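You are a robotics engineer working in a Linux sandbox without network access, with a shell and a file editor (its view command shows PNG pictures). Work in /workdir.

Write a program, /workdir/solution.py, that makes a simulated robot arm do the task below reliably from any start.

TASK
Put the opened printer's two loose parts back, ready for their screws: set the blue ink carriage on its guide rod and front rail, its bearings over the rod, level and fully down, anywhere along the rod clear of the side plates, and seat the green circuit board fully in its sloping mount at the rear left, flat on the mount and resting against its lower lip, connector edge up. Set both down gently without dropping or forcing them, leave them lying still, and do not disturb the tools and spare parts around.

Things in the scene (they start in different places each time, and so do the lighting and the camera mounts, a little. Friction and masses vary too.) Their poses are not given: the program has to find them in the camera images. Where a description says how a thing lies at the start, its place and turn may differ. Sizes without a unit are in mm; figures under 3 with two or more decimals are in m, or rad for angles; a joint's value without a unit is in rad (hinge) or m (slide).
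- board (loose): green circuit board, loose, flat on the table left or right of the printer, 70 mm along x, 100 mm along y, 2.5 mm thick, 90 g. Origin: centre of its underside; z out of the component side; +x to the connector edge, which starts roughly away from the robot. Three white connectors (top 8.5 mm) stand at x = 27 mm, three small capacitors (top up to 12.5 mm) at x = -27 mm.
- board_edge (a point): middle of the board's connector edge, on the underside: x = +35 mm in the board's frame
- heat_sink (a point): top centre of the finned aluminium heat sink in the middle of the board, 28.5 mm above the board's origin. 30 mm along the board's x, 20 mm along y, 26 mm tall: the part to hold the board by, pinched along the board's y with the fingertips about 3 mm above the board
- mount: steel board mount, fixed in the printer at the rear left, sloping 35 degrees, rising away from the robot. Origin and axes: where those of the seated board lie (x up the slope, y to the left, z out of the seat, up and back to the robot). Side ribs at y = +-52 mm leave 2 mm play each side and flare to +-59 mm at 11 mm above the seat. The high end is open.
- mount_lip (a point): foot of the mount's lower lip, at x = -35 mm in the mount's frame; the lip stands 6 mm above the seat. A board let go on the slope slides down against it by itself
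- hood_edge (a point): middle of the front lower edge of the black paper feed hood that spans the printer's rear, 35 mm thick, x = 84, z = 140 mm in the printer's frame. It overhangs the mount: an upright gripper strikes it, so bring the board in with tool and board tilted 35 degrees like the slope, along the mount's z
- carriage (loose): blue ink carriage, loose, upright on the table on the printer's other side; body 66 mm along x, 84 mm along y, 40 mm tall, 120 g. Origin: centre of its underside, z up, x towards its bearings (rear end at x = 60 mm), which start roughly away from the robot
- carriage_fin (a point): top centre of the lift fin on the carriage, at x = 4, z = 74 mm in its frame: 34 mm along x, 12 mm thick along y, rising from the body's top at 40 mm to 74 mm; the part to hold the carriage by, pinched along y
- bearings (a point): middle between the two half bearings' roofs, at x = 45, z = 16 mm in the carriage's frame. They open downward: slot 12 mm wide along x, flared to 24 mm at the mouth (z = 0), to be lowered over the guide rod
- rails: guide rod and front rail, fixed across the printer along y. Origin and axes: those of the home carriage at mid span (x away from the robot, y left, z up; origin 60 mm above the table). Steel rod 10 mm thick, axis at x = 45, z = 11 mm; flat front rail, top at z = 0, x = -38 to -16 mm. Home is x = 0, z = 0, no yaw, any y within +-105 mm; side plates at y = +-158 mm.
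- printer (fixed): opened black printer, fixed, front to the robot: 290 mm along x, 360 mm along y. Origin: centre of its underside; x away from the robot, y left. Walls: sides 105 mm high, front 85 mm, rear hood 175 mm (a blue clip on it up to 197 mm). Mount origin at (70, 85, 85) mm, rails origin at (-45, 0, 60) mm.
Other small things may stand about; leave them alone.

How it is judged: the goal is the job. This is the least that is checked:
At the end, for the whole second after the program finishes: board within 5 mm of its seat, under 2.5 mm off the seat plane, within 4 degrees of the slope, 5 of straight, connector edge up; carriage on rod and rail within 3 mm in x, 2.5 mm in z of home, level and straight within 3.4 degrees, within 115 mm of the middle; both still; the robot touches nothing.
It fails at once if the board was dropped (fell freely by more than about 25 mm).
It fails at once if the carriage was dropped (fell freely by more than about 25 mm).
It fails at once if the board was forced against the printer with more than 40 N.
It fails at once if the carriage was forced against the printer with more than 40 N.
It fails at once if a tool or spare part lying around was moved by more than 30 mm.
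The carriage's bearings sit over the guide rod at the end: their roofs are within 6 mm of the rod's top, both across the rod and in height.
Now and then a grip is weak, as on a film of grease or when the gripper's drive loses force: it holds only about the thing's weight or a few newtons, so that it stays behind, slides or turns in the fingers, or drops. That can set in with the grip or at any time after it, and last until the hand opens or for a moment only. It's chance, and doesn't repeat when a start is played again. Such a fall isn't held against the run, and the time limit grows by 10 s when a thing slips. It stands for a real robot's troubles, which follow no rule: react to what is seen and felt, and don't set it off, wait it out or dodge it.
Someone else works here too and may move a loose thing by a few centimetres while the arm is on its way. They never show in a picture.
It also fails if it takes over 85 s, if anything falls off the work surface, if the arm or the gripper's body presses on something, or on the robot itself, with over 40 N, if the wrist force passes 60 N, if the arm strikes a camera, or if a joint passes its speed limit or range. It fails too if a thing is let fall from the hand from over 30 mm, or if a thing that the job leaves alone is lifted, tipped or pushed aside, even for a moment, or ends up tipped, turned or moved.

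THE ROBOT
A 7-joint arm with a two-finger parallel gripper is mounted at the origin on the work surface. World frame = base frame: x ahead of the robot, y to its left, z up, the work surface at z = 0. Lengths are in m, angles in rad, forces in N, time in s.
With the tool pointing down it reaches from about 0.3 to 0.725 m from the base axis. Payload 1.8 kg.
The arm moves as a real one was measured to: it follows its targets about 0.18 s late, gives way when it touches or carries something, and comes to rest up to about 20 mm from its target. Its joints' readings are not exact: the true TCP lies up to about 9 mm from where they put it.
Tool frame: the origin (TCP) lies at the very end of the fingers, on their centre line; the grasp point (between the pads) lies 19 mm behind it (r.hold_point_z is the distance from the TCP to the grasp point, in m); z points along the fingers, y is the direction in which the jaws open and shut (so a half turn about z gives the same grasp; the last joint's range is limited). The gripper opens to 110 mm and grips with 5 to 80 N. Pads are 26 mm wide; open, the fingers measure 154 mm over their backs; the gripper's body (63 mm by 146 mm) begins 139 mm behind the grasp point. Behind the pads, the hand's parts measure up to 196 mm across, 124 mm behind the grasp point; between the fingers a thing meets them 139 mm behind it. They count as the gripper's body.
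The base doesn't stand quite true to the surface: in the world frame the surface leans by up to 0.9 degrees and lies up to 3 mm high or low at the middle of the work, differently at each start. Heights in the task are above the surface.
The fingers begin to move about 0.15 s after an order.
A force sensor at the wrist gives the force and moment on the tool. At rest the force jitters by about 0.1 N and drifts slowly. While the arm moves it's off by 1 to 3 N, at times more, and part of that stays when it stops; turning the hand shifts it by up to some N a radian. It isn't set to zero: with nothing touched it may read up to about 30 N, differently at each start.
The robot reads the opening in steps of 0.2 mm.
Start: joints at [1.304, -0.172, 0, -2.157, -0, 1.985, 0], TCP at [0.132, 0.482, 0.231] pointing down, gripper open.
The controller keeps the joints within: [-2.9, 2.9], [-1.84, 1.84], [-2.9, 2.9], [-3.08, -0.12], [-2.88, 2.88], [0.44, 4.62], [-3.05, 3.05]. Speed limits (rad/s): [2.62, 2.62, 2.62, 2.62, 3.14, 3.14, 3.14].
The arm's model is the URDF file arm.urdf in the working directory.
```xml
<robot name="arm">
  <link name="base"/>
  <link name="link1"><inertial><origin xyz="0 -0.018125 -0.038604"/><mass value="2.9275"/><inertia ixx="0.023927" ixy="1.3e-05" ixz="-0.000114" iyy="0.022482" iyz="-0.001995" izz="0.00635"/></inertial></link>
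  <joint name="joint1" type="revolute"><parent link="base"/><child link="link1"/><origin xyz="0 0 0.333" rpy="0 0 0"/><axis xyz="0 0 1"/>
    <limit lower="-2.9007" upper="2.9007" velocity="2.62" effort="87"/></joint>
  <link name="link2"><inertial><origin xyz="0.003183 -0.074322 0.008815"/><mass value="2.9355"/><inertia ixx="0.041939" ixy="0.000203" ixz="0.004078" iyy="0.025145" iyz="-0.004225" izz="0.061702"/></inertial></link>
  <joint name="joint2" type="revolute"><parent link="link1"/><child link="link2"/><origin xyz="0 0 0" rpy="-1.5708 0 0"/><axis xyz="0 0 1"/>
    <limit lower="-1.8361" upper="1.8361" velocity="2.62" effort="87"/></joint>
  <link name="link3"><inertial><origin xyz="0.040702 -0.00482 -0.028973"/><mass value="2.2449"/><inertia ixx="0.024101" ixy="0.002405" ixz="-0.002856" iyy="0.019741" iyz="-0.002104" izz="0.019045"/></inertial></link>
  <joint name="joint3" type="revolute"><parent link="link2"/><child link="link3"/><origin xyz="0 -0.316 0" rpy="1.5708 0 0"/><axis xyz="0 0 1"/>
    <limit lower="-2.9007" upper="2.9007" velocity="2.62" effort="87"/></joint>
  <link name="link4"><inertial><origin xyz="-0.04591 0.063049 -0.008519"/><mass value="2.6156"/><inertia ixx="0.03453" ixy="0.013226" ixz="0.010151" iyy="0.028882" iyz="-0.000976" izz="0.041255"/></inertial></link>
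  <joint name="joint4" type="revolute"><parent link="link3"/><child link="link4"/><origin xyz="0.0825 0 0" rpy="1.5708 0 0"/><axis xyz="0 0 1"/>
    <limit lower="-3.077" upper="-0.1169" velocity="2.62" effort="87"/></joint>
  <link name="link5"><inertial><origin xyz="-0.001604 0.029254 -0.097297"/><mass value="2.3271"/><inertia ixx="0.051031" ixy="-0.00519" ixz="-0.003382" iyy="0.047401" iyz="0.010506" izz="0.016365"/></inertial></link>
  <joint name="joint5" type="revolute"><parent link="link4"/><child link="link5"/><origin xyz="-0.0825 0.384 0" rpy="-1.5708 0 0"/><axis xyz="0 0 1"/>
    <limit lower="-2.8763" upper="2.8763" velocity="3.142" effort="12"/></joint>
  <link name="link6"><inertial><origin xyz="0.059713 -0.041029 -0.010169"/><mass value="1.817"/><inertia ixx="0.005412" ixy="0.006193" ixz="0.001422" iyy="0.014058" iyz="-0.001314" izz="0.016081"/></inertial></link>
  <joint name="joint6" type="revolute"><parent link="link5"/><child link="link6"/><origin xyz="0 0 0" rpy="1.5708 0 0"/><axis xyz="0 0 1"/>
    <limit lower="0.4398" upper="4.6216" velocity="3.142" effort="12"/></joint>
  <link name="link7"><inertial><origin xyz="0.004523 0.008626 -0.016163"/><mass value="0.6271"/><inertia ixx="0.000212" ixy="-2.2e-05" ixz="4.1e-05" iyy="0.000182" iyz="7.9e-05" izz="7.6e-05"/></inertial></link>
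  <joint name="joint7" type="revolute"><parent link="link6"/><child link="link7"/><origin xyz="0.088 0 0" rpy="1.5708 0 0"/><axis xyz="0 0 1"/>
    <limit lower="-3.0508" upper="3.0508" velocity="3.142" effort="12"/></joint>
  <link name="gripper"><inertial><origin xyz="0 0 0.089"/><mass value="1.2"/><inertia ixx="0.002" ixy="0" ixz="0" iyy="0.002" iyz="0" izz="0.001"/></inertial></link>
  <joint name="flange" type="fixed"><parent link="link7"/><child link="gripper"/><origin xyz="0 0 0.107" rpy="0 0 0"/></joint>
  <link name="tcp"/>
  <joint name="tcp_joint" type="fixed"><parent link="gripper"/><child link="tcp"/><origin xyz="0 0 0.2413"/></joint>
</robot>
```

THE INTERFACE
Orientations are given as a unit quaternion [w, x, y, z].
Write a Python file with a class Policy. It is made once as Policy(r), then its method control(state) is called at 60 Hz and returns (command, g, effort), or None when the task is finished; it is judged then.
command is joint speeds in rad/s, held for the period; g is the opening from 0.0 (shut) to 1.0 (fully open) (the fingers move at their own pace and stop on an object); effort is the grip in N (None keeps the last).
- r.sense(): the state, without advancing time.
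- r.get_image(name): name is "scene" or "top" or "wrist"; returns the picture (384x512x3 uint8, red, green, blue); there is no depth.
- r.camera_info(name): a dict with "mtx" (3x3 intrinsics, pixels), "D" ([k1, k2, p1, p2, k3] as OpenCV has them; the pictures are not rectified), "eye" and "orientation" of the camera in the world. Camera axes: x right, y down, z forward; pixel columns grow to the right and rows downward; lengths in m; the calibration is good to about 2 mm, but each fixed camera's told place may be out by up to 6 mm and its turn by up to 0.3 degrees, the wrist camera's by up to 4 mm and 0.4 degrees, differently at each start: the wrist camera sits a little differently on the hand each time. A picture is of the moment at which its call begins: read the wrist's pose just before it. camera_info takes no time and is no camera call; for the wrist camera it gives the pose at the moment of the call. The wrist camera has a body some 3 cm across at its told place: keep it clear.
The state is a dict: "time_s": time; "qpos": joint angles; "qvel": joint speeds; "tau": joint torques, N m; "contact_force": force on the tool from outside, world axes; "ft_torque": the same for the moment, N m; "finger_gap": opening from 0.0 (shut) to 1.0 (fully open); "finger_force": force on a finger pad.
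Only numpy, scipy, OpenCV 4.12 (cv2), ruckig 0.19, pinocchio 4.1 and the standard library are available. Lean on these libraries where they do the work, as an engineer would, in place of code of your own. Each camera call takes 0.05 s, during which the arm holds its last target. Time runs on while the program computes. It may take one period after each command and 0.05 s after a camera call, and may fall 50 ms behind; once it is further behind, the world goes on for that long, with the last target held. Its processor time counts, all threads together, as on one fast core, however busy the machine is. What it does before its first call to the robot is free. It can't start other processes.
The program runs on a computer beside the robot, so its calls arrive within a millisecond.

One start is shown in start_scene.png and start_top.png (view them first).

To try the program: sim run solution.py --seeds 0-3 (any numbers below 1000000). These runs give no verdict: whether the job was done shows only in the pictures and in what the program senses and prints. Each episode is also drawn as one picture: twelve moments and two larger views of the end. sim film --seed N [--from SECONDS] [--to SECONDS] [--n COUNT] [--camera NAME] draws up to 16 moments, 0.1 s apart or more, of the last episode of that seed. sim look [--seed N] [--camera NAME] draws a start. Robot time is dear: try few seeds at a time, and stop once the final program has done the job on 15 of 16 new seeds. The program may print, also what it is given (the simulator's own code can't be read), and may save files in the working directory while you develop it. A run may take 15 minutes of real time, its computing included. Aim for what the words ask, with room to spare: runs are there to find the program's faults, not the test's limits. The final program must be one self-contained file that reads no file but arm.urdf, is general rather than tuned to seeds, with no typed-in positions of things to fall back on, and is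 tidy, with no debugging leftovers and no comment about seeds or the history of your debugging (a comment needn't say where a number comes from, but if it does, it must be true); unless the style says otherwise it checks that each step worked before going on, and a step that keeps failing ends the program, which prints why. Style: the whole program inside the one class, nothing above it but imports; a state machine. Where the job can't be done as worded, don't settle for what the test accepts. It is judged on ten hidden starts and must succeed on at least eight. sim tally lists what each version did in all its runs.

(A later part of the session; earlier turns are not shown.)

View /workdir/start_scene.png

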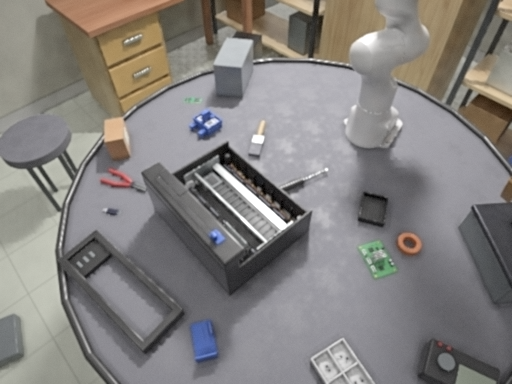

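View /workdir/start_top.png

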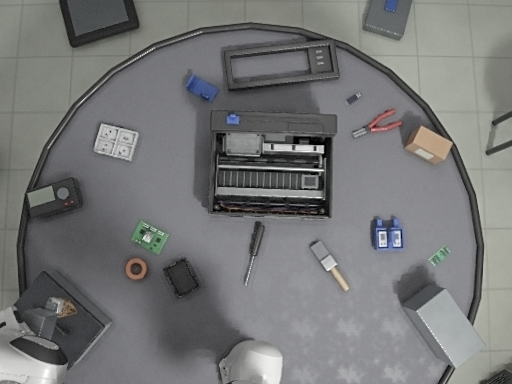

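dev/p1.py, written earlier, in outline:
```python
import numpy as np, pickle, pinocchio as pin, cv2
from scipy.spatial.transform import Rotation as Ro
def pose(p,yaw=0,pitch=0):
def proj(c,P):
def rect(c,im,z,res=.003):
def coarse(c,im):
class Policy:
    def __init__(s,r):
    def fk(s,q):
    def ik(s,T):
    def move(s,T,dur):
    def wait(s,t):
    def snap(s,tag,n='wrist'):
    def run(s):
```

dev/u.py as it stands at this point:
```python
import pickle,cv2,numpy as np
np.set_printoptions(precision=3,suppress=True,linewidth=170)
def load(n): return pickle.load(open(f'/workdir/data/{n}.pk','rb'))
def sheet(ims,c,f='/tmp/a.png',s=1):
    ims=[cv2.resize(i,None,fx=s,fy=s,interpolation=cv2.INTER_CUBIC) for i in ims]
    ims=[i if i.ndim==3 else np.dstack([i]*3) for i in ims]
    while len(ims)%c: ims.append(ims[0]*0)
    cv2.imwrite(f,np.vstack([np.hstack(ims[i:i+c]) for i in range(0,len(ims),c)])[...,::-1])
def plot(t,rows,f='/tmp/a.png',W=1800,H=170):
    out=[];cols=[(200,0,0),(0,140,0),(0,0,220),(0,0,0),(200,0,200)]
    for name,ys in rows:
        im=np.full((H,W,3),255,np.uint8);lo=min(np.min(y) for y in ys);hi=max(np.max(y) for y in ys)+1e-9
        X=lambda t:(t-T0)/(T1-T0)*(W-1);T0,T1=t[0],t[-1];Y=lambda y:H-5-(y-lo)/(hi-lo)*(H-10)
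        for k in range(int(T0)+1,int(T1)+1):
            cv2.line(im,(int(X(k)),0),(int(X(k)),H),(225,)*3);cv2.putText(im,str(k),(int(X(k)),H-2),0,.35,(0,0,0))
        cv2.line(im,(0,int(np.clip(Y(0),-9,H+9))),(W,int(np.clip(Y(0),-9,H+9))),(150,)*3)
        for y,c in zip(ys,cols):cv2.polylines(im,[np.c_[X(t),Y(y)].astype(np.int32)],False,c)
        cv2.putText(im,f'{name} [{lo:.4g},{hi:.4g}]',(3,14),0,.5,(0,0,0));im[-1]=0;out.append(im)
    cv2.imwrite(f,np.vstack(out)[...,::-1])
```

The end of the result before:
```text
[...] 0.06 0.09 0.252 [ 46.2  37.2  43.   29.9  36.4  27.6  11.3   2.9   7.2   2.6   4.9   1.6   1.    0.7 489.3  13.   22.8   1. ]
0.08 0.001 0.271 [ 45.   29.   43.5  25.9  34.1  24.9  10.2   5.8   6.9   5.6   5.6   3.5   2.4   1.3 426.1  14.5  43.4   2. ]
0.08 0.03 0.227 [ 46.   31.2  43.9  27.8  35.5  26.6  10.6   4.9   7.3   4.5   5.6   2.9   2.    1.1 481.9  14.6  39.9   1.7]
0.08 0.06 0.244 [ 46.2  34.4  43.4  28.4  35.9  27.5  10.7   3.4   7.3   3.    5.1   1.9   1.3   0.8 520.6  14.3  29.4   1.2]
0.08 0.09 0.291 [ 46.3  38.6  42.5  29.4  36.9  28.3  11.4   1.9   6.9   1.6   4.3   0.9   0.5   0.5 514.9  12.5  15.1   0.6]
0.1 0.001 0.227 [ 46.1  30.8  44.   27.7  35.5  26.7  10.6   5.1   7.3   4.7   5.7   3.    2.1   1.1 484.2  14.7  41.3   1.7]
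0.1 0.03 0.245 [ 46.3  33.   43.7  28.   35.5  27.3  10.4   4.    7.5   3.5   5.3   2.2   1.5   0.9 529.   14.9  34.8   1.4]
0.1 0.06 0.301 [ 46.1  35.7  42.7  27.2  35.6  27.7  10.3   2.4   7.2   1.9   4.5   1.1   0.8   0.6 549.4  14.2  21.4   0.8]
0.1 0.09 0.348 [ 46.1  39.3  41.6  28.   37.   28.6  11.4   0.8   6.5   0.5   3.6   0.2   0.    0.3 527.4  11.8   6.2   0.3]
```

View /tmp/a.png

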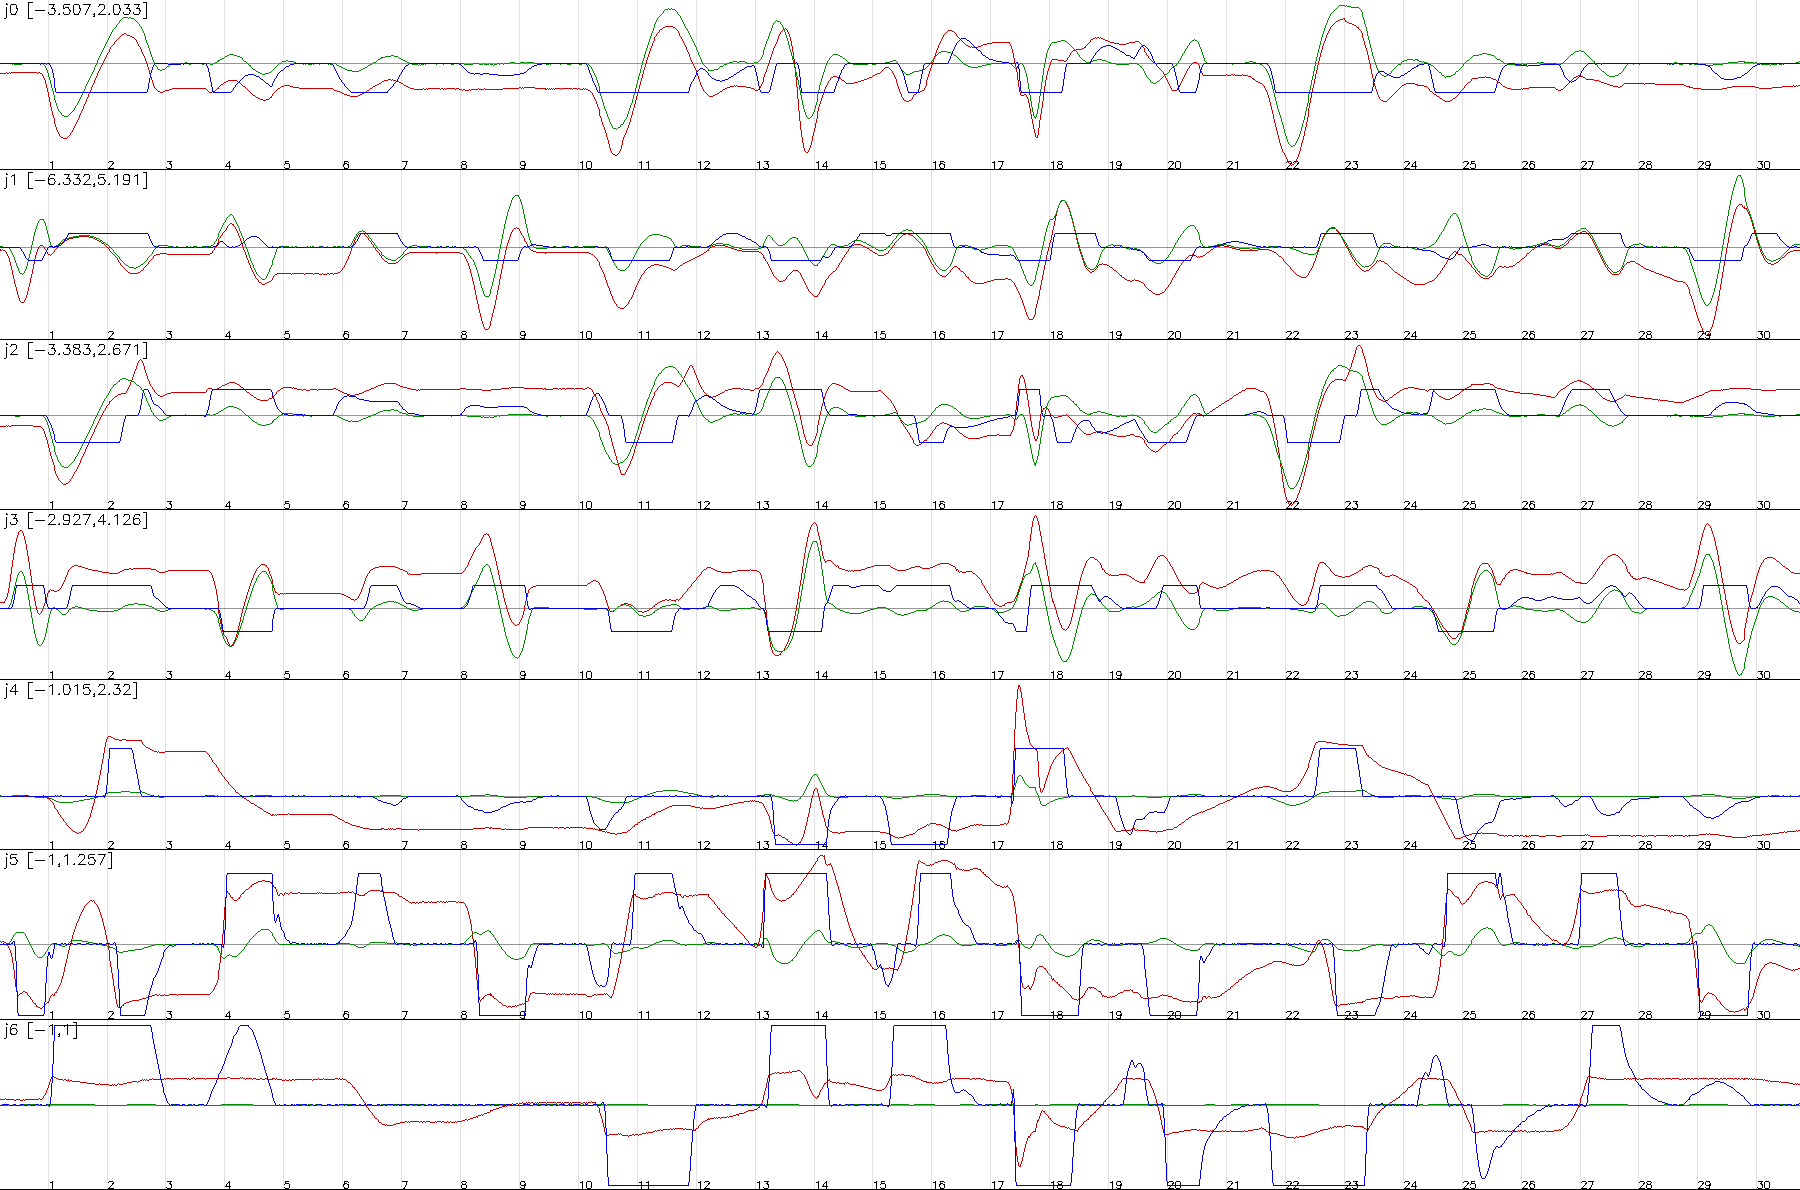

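```bash
cd /workdir/dev; cat > plant.py <<'E'
import numpy as np, pinocchio as pin
m=pin.buildModelFromUrdf('/workdir/arm.urdf');d=m.createData();fg=m.getFrameId('gripper');ft=m.getFrameId('tcp')
KQ=np.array([44,30,46,26,35,26,10.]);DQ=np.array([4.5,6.5,5,5.3,3,2,1.]);FR=np.array([.75,.85,.85,.6,.9,.75,.33])
def KD(q,kx=450):
    J=pin.computeFrameJacobian(m,d,q,fg,pin.LOCAL_WORLD_ALIGNED)
    return np.diag(KQ)+J.T@np.diag([kx]*3+[15]*3)@J,np.diag(DQ)+J.T@np.diag([39]*3+[2]*3)@J
def fk(q):
    pin.framesForwardKinematics(m,d,q);return d.oMf[ft].homogeneous.copy()
class Plant:
    def __init__(s,q,delay=.06,tc=.02,fr=1,bias=0,kx=450):
        s.q=q.copy();s.v=q*0;s.buf=[q.copy()]*(int(round(delay*240))+1);s.f=q.copy();s.tc=tc;s.fr=FR*fr;s.l=q*0;s.b=bias;s.kx=kx;s.last=q.copy()
    def step(s,qc):
        K,D=KD(s.q,s.kx);M=pin.crba(m,d,s.q)+.1*np.eye(7);h=1/240;W=np.linalg.inv(M+h*D)*h
        c=pin.rnea(m,d,s.q,s.v,s.v*0).copy()-pin.computeGeneralizedGravity(m,d,s.q)
        for k in range(4):
            s.buf.append(s.last+(qc-s.last)*(k+1)/4);s.f+=(s.buf.pop(0)-s.f)*(1-np.exp(-h/s.tc))
            v=s.v+W@(K@(s.f-s.q)-D@s.v-c+s.b+s.l)
            for it in range(3):
                for j in range(7):
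                    n=min(max(s.l[j]-v[j]/W[j,j],-s.fr[j]),s.fr[j]);v+=W[j]*(n-s.l[j]);s.l[j]=n
            s.v=v;s.q=s.q+h*v
        s.last=qc.copy();return s.q
if __name__=='__main__':
    from id import D
    from multiprocessing import Pool
    def f(a):
        o=[]
        for t,q,qc,*_ in D[:2]:
            p=Plant(q[0],a[0],a[1],kx=a[2]);Q=np.array([p.step(x) for x in qc[:1300]]);o.append(np.std(Q-q[1:1301],0)*1e3)
        return a,np.round(o,1).tolist()
    for r in Pool(4).map(f,[(dl,tc,kx) for dl,tc in[(0,.001),(.02,.001),(.04,.001),(.06,.001),(.08,.001),(0,.04),(0,.06),(.03,.03)] for kx in(450,750)]):print(r)
E
OMP_NUM_THREADS=1 python3 plant.py
```

```text
((0, 0.001, 450), [[9.2, 15.1, 7.1, 24.1, 24.2, 31.4, 27.3], [18.1, 17.9, 13.7, 26.6, 21.0, 33.6, 20.5]])
((0, 0.001, 750), [[12.1, 22.6, 9.5, 31.8, 24.3, 31.5, 28.7], [20.0, 26.5, 16.0, 35.4, 21.2, 33.8, 22.4]])
((0.02, 0.001, 450), [[7.0, 11.8, 5.2, 18.3, 17.7, 23.3, 20.4], [13.8, 13.8, 10.4, 20.1, 15.5, 25.0, 15.2]])
((0.02, 0.001, 750), [[9.9, 19.4, 7.6, 26.1, 17.8, 23.5, 21.8], [15.8, 22.4, 12.6, 28.9, 15.6, 25.3, 17.4]])
((0.04, 0.001, 450), [[4.8, 8.6, 3.4, 12.7, 11.4, 15.3, 13.7], [9.6, 9.8, 7.0, 13.6, 10.0, 16.5, 10.3]])
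((0.04, 0.001, 750), [[7.7, 16.1, 5.8, 20.4, 11.4, 15.6, 15.2], [11.6, 18.3, 9.3, 22.5, 10.1, 16.9, 12.7]])
((0.06, 0.001, 450), [[3.1, 6.2, 2.0, 8.3, 6.5, 9.3, 9.1], [6.2, 6.7, 4.4, 8.6, 5.8, 10.1, 7.1]])
((0.06, 0.001, 750), [[6.0, 13.6, 4.4, 16.1, 6.6, 9.8, 10.7], [8.3, 15.2, 6.6, 17.4, 6.0, 10.8, 9.8]])
((0.08, 0.001, 450), [[1.2, 3.9, 1.3, 4.3, 3.6, 4.9, 6.9], [2.3, 3.8, 1.9, 3.9, 3.2, 5.4, 6.0]])
((0.08, 0.001, 750), [[3.9, 10.6, 2.7, 11.0, 3.5, 5.8, 7.9], [4.5, 11.4, 3.5, 11.4, 3.4, 6.6, 8.3]])
((0, 0.04, 450), [[5.2, 9.1, 3.6, 13.5, 12.3, 16.5, 14.4], [10.3, 10.4, 7.6, 14.7, 10.7, 17.8, 10.7]])
((0, 0.04, 750), [[8.1, 16.6, 6.1, 21.3, 12.4, 16.7, 15.9], [12.4, 18.9, 9.8, 23.4, 10.8, 18.2, 13.1]])
((0, 0.06, 450), [[3.1, 6.1, 1.9, 8.1, 6.1, 8.7, 7.7], [6.4, 6.6, 4.5, 8.5, 5.3, 9.5, 5.8]])
((0, 0.06, 750), [[6.0, 13.4, 4.4, 15.8, 6.2, 9.3, 9.6], [8.7, 14.9, 6.6, 17.2, 5.5, 10.3, 8.7]])
((0.03, 0.03, 450), [[3.2, 6.3, 2.1, 8.5, 6.6, 9.5, 9.0], [6.4, 6.9, 4.5, 8.9, 5.8, 10.3, 6.9]])
((0.03, 0.03, 750), [[6.1, 13.7, 4.4, 16.3, 6.7, 9.9, 10.6], [8.6, 15.3, 6.7, 17.7, 6.0, 11.0, 9.6]])
```

```bash
cd /workdir/dev; cat > id2.py <<'E'
from id import *
for off in(0,.1):
  for dl,tc in[(.1,.001),(.11,.001),(.09,.02),(.08,.03),(.06,.05),(.04,.07),(0,.12)]:
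    A=[];b=[]
    for t,q,qc,tau,v,a,dyn,J in D:
        J=J.copy();z=J[:,3:,6]*off;J[:,:3]+=np.cross(J[:,3:].transpose(0,2,1),z[:,None]).transpose(0,2,1)
        al=np.exp(-1/60/tc);qf=lfilter([1-al],[1,-al],qc-qc[0],axis=0)+qc[0]
        e=np.array([np.interp(t-dl,t,c) for c in qf.T]).T-q
        cols=[e*np.eye(7)[j] for j in range(7)]+[-v*np.eye(7)[j] for j in range(7)]
        for x in(e,-v):
            for s in(slice(0,3),slice(3,6)):cols.append(np.einsum('nij,nik,nk->nj',J[:,s],J[:,s],x))
        A.append(np.stack([(c-c.mean(0)).ravel() for c in cols],1));b.append((tau-tau.mean(0)).ravel())
    A=np.vstack(A);b=np.hstack(b);x=np.linalg.lstsq(A,b)[0];print(off,dl,tc,np.std(A@x-b).round(3),x.round(1))
for t,q,qc,tau,v,a,dyn,J in D:
    o=[]
    for j in range(7):
        k=abs(v[:,j])>.02;A=np.c_[np.sign(v[k,j]),v[k,j],a[k,j],v[k,j]*0+1];o.append(np.linalg.lstsq(A,(tau-dyn)[k,j])[0])
    print(np.array(o).T)
E
python3 id2.py
```

```text
0 0.1 0.001 0.137 [ 40.9  30.8  50.6  26.7  36.1  26.5  10.2   4.6   6.6   5.5   5.4   3.1   2.1   1.1 424.5  14.4  35.9   1.8]
0 0.11 0.001 0.162 [ 40.   31.2  51.2  27.1  36.1  26.9  10.1   4.1   6.8   5.    5.3   2.7   1.9   0.9 457.4  14.6  35.    1.6]
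0 0.09 0.02 0.139 [ 40.8  31.   50.6  26.8  36.1  26.6  10.2   4.5   6.6   5.3   5.3   2.9   2.    1.  428.9  14.4  35.2   1.7]
0 0.08 0.03 0.136 [ 41.   31.1  50.5  26.7  36.   26.4  10.2   4.5   6.6   5.3   5.3   2.9   2.    1.  421.7  14.3  34.7   1.7]
0 0.06 0.05 0.132 [ 41.2  31.5  49.8  26.5  35.5  26.   10.2   4.5   6.4   5.2   5.2   2.9   2.    1.  400.3  14.1  32.6   1.7]
0 0.04 0.07 0.141 [ 41.3  32.3  48.9  26.1  34.6  25.3  10.1   4.4   6.3   5.1   5.    2.8   1.9   1.  370.9  13.7  29.8   1.7]
0 0 0.12 0.198 [ 40.1  35.4  46.2  25.8  31.6  22.9   9.7   3.8   5.8   4.3   4.4   2.2   1.4   0.8 301.7  12.   20.6   1.4]
0.1 0.1 0.001 0.222 [ 45.8  47.2  51.   21.   36.9  28.3  14.    5.1   8.3   5.7   4.7   3.2   2.1   1.4 352.2   6.   28.7   0.9]
0.1 0.11 0.001 0.245 [ 45.3  49.1  51.5  21.   37.1  29.   14.3   4.6   8.4   5.3   4.6   2.9   1.9   1.3 373.9   5.5  27.4   0.8]
0.1 0.09 0.02 0.225 [ 45.8  47.6  51.   21.   37.   28.4  14.    4.9   8.2   5.6   4.6   3.1   2.    1.3 355.2   5.9  28.1   0.9]
0.1 0.08 0.03 0.221 [ 45.9  47.3  50.8  21.1  36.8  28.2  13.9   4.9   8.1   5.6   4.6   3.1   2.    1.3 350.4   6.   27.7   0.9]
0.1 0.06 0.05 0.215 [ 45.9  46.8  50.3  21.2  36.2  27.7  13.6   4.9   7.9   5.5   4.5   3.    2.    1.3 335.6   6.2  26.3   0.9]
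0.1 0.04 0.07 0.214 [ 45.6  46.1  49.3  21.4  35.1  26.7  13.1   4.8   7.6   5.3   4.4   2.9   1.9   1.2 314.6   6.5  24.3   1. ]
0.1 0 0.12 0.243 [ 43.7  46.1  46.8  22.3  31.7  23.9  11.8   4.1   6.7   4.4   4.1   2.2   1.4   0.9 262.5   6.4  17.2   0.9]
[[ 0.829  1.024  0.848  0.738  0.898  0.771  0.326]
 [-0.973  0.033 -0.705 -0.184 -0.084 -0.04  -0.009]
 [ 0.144  0.134  0.092  0.108  0.071  0.012  0.037]
 [-0.069 -1.257  0.164  0.937  0.148  0.045 -0.01 ]]
[[ 1.088  1.035  0.764  0.727  0.885  0.79   0.333]
 [-0.742 -0.001 -0.374 -0.148 -0.074 -0.054 -0.008]
 [ 0.156  0.115  0.069  0.086  0.073  0.01   0.038]
 [-0.087 -1.552 -0.078  0.809  0.145 -0.008 -0.015]]
[[ 0.938  0.991  0.622  0.743  0.86   0.771  0.329]
 [-0.937 -0.007 -0.081 -0.225 -0.054 -0.052 -0.015]
 [ 0.037  0.089 -0.027  0.086  0.068  0.008  0.037]
 [-0.045 -1.697  0.134  0.702  0.116 -0.009 -0.01 ]]
```

```bash
cd /workdir/dev; sed -i 's/^KQ=.*/KQ=np.array([41,31,50,27,36,26,10.]);DQ=np.array([4.5,6.5,5.3,5.3,2.9,2,1.]);FR=np.array([.8,1,.8,.73,.88,.77,.33])/; s/delay=.06,tc=.02/delay=.07,tc=.03/; s/kx=450/kx=410/g; s/\[39\]\*3+\[2\]/[35]*3+[1.7]/' plant.py; cat > tune.py <<'E'
from plant import *
from p1 import pose,DOWN
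from multiprocessing import Pool
import itertools
q=np.array([.7,.3,0,-1.5,0,1.8,.5]);Q=[q];marks=[];slow=[]
def mv(T,dur,w=.5,sl=0):
    A=fk(Q[-1]);T=T@DOWN;r=pin.log3(T[:3,:3]@A[:3,:3].T);n=int(dur*60);q=Q[-1].copy()
    if sl:slow.extend(range(len(Q),len(Q)+n))
    for i in range(1,n+1):
        t=i/n;k=t**3*(10-15*t+6*t*t)
        for _ in range(2):
            C=fk(q);J=pin.computeFrameJacobian(m,d,q,ft,pin.LOCAL_WORLD_ALIGNED)
            q=q+np.linalg.pinv(J)@np.r_[A[:3,3]+k*(T-A)[:3,3]-C[:3,3],pin.log3(pin.exp3(r*k)@A[:3,:3]@C[:3,:3].T)]
        Q.append(q)
    Q.extend([q]*int(w*60));marks.append(len(Q)-1)
mv(pose([.45,.35,.13],.2),1.5);mv(pose([.48,.36,.06],.1),1);mv(pose([.482,.358,.06],.1),.4);mv(pose([.482,.358,.006],.1),1.5,sl=1);mv(pose([.48,.36,.24],.1),1.2)
M=pose([.66,.12,.085],.1,-.61);mv(M@pose([0,0,.13]),2);mv(M@pose([0,0,.06]),1);mv(M@pose([.003,.003,.06]),.4);mv(M@pose([.003,.003,0]),2.5,sl=1);mv(M@pose([-.003,.003,0]),1,sl=1)
Q=np.array(Q);V=np.gradient(Q,axis=0)*60;Ac=np.gradient(V,axis=0)*60
def run(a):
    c,e0,kp,ki,v0=a;o=[]
    for fr,b in((1,0),(.8,np.array([0,.5,0,-.4,0,-.1,0])),(1.2,0)):
        p=Plant(Q[0],fr=fr,bias=b);I=q*0;s=q*0;E=[];qc=Q[0].copy()
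        for i in range(len(Q)):
            e=Q[max(i-7,0)]-p.q;K,D=KD(Q[i]);s+=.5*(np.tanh(V[i]/v0+e/e0)-s);I+=ki/60*np.clip(e,-.005,.005)
            qc=qc+np.clip(Q[i]+np.linalg.solve(K,(pin.crba(m,d,Q[i])+.08*np.eye(7))@Ac[i]+D@V[i]+c*FR*s)+kp*e+I-qc,-.035,.035)
            E.append(np.linalg.norm((fk(Q[max(i-7,0)])-fk(p.q))[:3,3])*1e3);p.step(qc)
        E=np.array(E);o+=[E[marks].mean(),E[slow].mean(),E[slow].max(),E.max()]
    return np.mean(np.reshape(o,(3,4))[:,:3]).round(2),a,np.round(o,1).tolist()
R=Pool(4).map(run,[(0,1,0,0,1)]+list(itertools.product((.7,.9),(.001,.003),(0,.5),(0,1.5,3),(.002,.01))))
print(R[0])
for r in sorted(R)[:14]:print(r)
E
time OMP_NUM_THREADS=1 python3 tune.py
```

```text
(np.float64(7.59), (0, 1, 0, 0, 1), [6.0, 6.9, 9.1, 9.1, 5.4, 6.1, 7.9, 7.9, 7.4, 8.5, 10.9, 10.9])
(np.float64(0.66), (0.9, 0.001, 0.5, 1.5, 0.002), [0.5, 0.3, 0.8, 1.8, 0.4, 0.3, 0.7, 1.9, 0.7, 0.6, 1.7, 3.8])
(np.float64(0.77), (0.9, 0.001, 0.5, 1.5, 0.01), [0.5, 0.4, 1.1, 1.9, 0.5, 0.4, 0.9, 2.0, 0.7, 0.7, 1.7, 3.8])
(np.float64(0.78), (0.9, 0.001, 0.5, 3, 0.002), [0.5, 0.4, 1.6, 1.9, 0.4, 0.3, 0.8, 1.7, 0.7, 0.6, 1.7, 4.2])
(np.float64(0.79), (0.9, 0.001, 0, 1.5, 0.002), [0.6, 0.3, 0.9, 2.7, 0.4, 0.3, 0.7, 2.6, 1.0, 0.9, 2.0, 4.8])
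(np.float64(0.8), (0.9, 0.003, 0.5, 1.5, 0.002), [0.6, 0.4, 0.9, 2.0, 0.5, 0.4, 1.0, 1.9, 0.9, 0.6, 1.7, 3.9])
(np.float64(0.89), (0.9, 0.001, 0.5, 3, 0.01), [0.5, 0.5, 1.4, 2.0, 0.5, 0.6, 1.4, 1.9, 0.6, 0.7, 1.9, 3.7])
(np.float64(0.96), (0.9, 0.001, 0, 1.5, 0.01), [0.6, 0.5, 1.2, 2.7, 0.4, 0.4, 1.1, 2.5, 1.1, 1.1, 2.2, 5.3])
(np.float64(0.97), (0.9, 0.001, 0, 3, 0.002), [0.6, 0.5, 1.2, 2.9, 0.4, 0.4, 1.0, 2.6, 1.1, 1.0, 2.6, 4.7])
(np.float64(0.98), (0.9, 0.003, 0, 1.5, 0.002), [0.8, 0.5, 1.1, 2.7, 0.6, 0.4, 1.0, 2.7, 1.2, 1.2, 2.1, 4.6])
(np.float64(1.0), (0.7, 0.001, 0.5, 1.5, 0.002), [0.7, 0.6, 1.6, 3.7, 0.5, 0.3, 0.8, 1.8, 1.3, 1.0, 2.3, 5.8])
(np.float64(1.08), (0.7, 0.001, 0.5, 3, 0.002), [0.7, 0.6, 1.7, 4.2, 0.5, 0.4, 1.5, 1.8, 1.0, 1.1, 2.3, 5.7])
(np.float64(1.09), (0.7, 0.001, 0.5, 1.5, 0.01), [0.7, 0.6, 1.7, 3.7, 0.5, 0.3, 1.1, 2.0, 1.4, 1.0, 2.5, 6.1])
(np.float64(1.09), (0.7, 0.001, 0.5, 3, 0.01), [0.6, 0.6, 1.8, 3.9, 0.5, 0.4, 1.3, 2.0, 1.0, 1.2, 2.4, 6.1])
(np.float64(1.1), (0.9, 0.001, 0, 3, 0.01), [0.6, 0.6, 1.8, 2.7, 0.5, 0.5, 1.4, 2.5, 1.0, 1.1, 2.4, 6.1])

real	0m11.952s
user	0m43.286s
sys	0m0.093s
```

```bash
cd /workdir/dev; cat > r1.py <<'E'
from u import *
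from p1 import *
def rv(v,T,xr,yr,s=3):
    X,Y=np.meshgrid(np.arange(xr[1],xr[0],-1/s),np.arange(yr[1],yr[0],-1/s),indexing='ij')
    P=np.dstack([X,Y,X*0])/1e3@T[:3,:3].T+T[:3,3]
    im=cv2.remap(v['im'],proj(v['c'],P).astype(np.float32),None,cv2.INTER_CUBIC)
    for x in range(xr[0],xr[1],10):cv2.line(im,(0,(xr[1]-x)*s),(8,(xr[1]-x)*s),(255,255,0));cv2.putText(im,str(x),(10,(xr[1]-x)*s+4),0,.35,(255,255,0))
    for y in range(yr[0],yr[1],10):cv2.line(im,((yr[1]-y)*s,0),((yr[1]-y)*s,8),(255,255,0));cv2.putText(im,str(y),((yr[1]-y)*s-10,20+y%20),0,.35,(255,255,0))
    return im
if __name__=='__main__':
  o,V,L=load('e1');V={v['tag']:v for v in V};o3,V3,L=load('e3');V3={v['tag']:v for v in V3}
  sheet([V['printer3']['im'][10:250,90:500],V3['printer3']['im'][10:250,90:500]],1,s=4)
E
python3 r1.py
```

View /tmp/a.png

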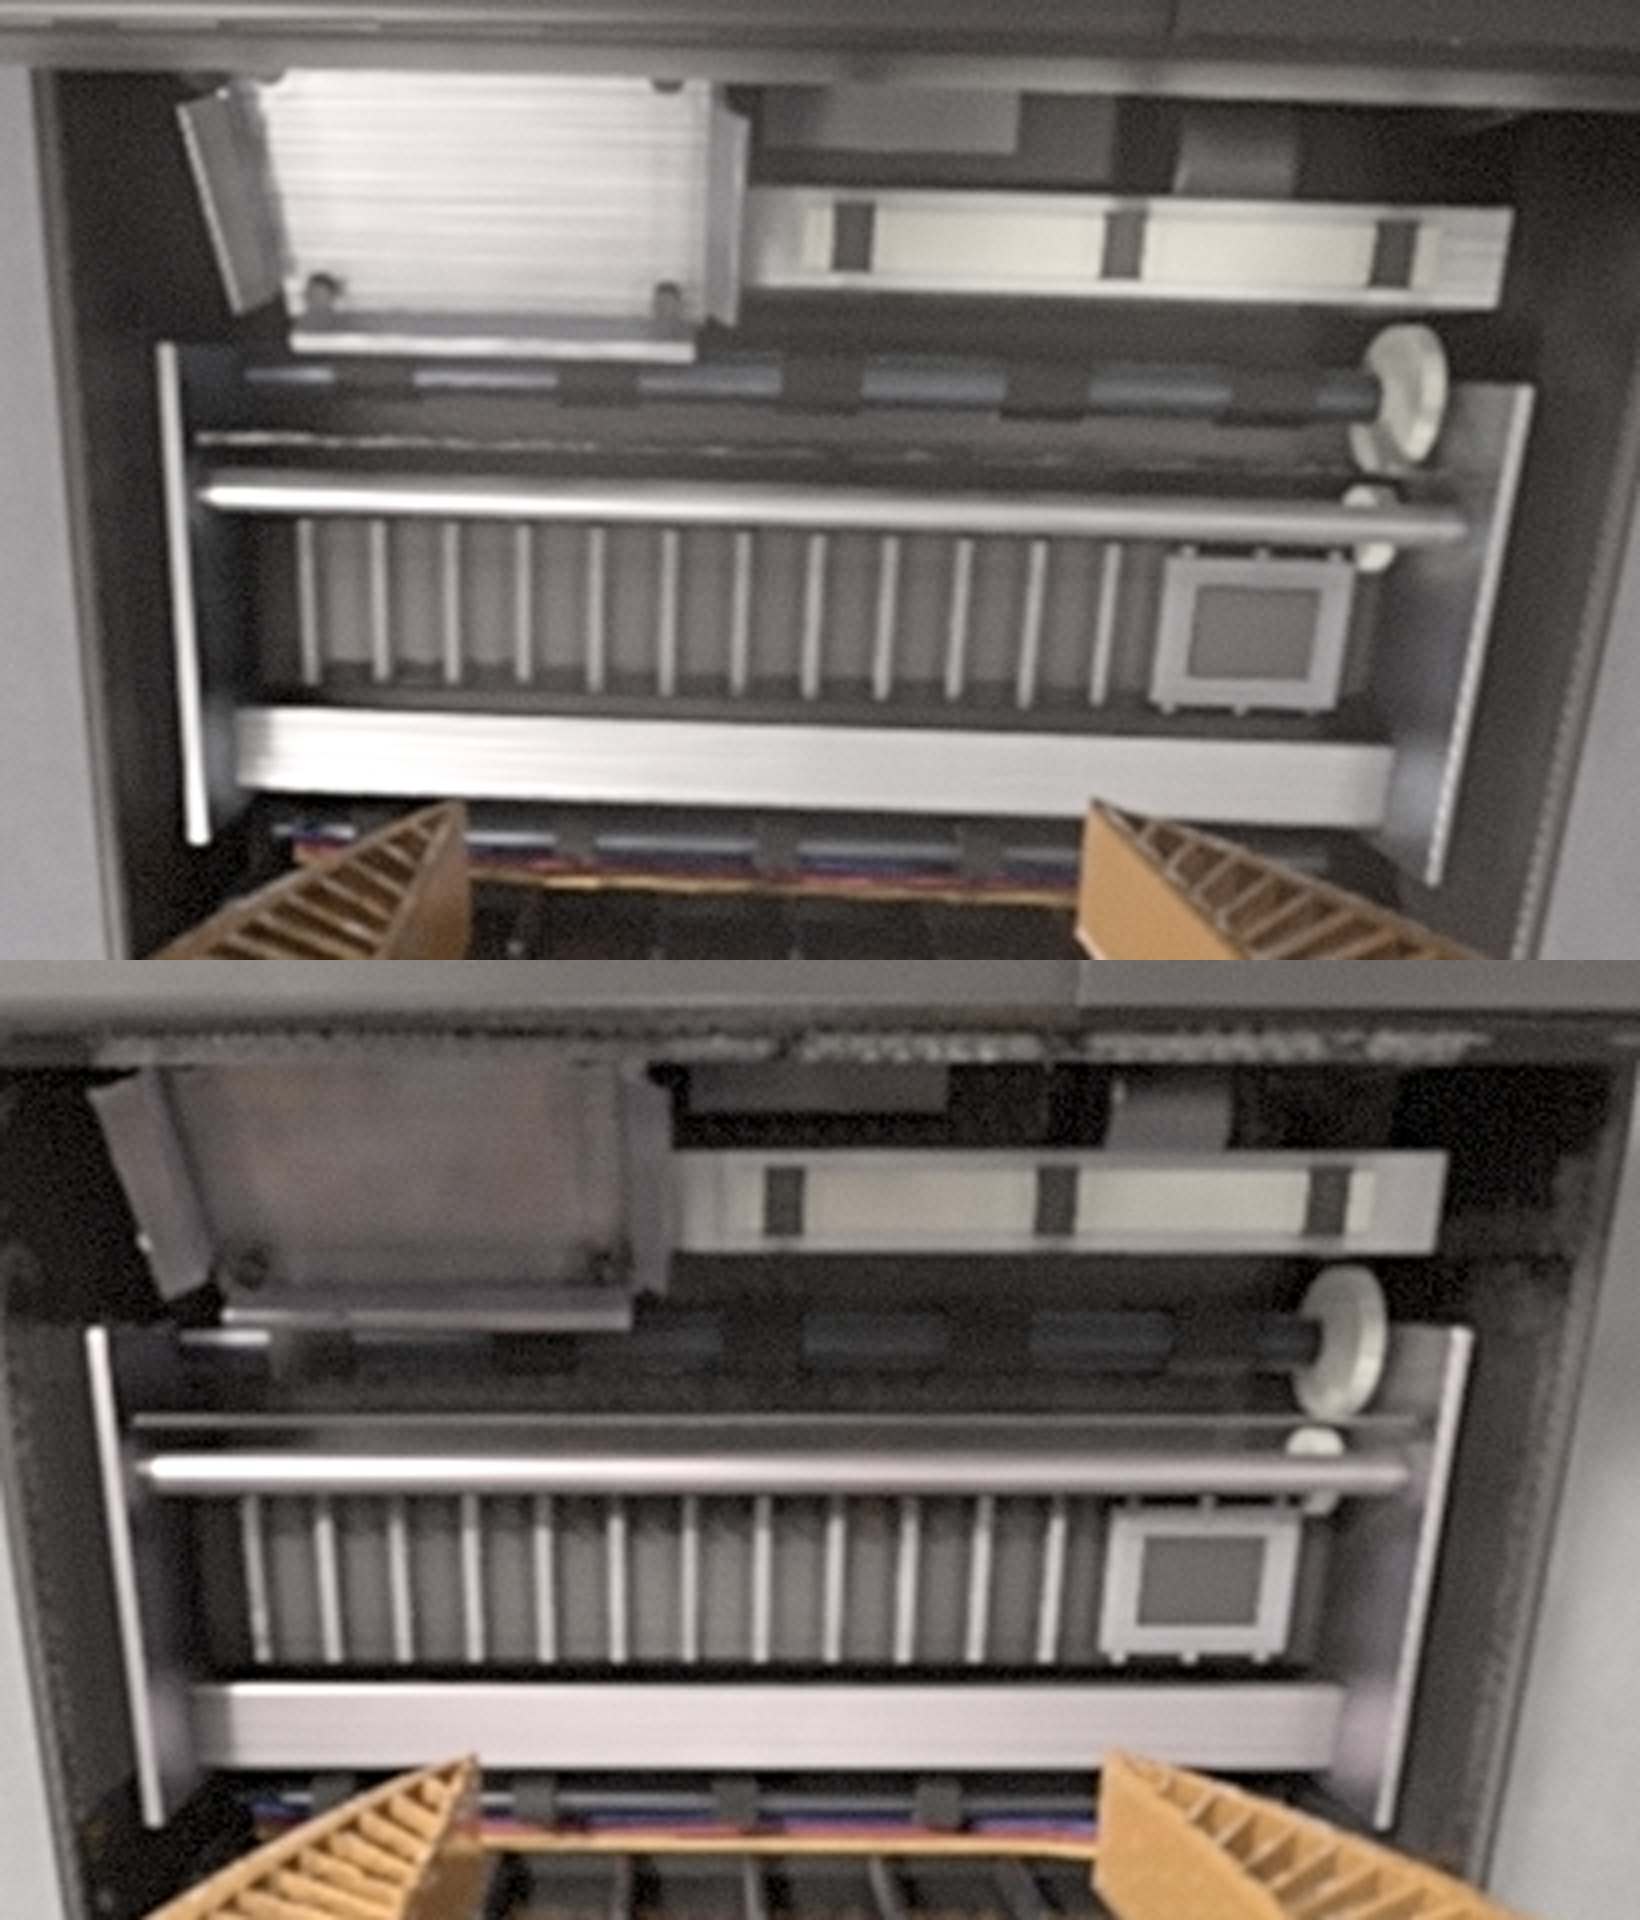

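```bash
cd /workdir/dev; cat > tri.py <<'E'
from u import *
from p1 import *
o,V,L=load('e1');V={v['tag']:v for v in V}
def ray(v,u):
    c=v['c'];n=cv2.undistortPoints(np.array([[u]],float),c['mtx'],c['D'])[0,0];return c['eye'],Ro.from_quat(c['orientation'],scalar_first=True).apply([*n,1])
z3=lambda u:(u[0]/4+90-.375,u[1]/4+10-.375)
def pl(u,z):
    e,d=ray(V['printer3'],z3(u));return e+d*(z-e[2])/d[2]
def tri(a,b,n='printer1'):
    (e,d),(f,g)=ray(V['printer3'],z3(a)),ray(V[n],b);k=np.linalg.lstsq(np.c_[d,-g],f-e)[0];return e+k[0]*d
c=np.array([pl(u,.06) for u in[(236,706),(1394,745),(1385,828),(240,787)]]);w=c[0]+c[3]-c[1]-c[2];yaw=np.arctan2(-w[0],w[1])
P=pose(c.mean(0),yaw)@pose([.072,0,-.06]);print(P[:3,3],yaw);I=lambda p:(np.linalg.inv(P)@[*p,1])[:3]*1e3
print([I(x) for x in c])
for a,b in[((158,343),(212,197)),((190,843),(206,320)),((1513,208),(491,169)),((1497,308),(496,186)),((290,350),(239,201)),((695,360),(330,202))]:print(a,I(tri(a,b)))
print('sq',I(tri((1167,556),(358.5,139),'printer0')))
for u in[(833,235),(875,235),(1104,245),(1143,245),(1372,255),(1415,255)]:print(I(pl(u,.068)))
for u in[(1167,556),(1352,562),(1338,710),(1152,703),(1195,585),(1310,680)]:print(I(pl(u,.05)))
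E
python3 tri.py
```

```text
[0.63  0.088 0.   ] 0.0853745285197748
[array([-60.172, 160.556,  60.   ]), array([ -59.876, -159.808,   60.   ]), array([ -84.124, -161.499,   60.   ]), array([-83.828, 160.751,  60.   ])]
(158, 343) [ 36.57  172.051  69.061]
(190, 843) [-92.871 167.602  81.257]
(1513, 208) [  79.253 -162.649   65.753]
(1497, 308) [  55.424 -160.289   70.524]
(290, 350) [ 35.749 141.635  58.803]
(695, 360) [36.323 36.563 60.814]
sq [ -16.476 -108.309   11.012]
[67.078  3.762 68.   ]
[67.396 -6.515 68.   ]
[ 66.887 -62.726  68.   ]
[ 67.209 -72.266  68.   ]
[  66.857 -128.706   68.   ]
[  67.243 -139.27    68.   ]
[-11.289 -94.192  50.   ]
[ -11.136 -144.96    50.   ]
[ -52.975 -147.853   50.   ]
[-52.815 -95.257  50.   ]
[ -18.992 -102.885   50.   ]
[ -44.603 -138.612   50.   ]
```

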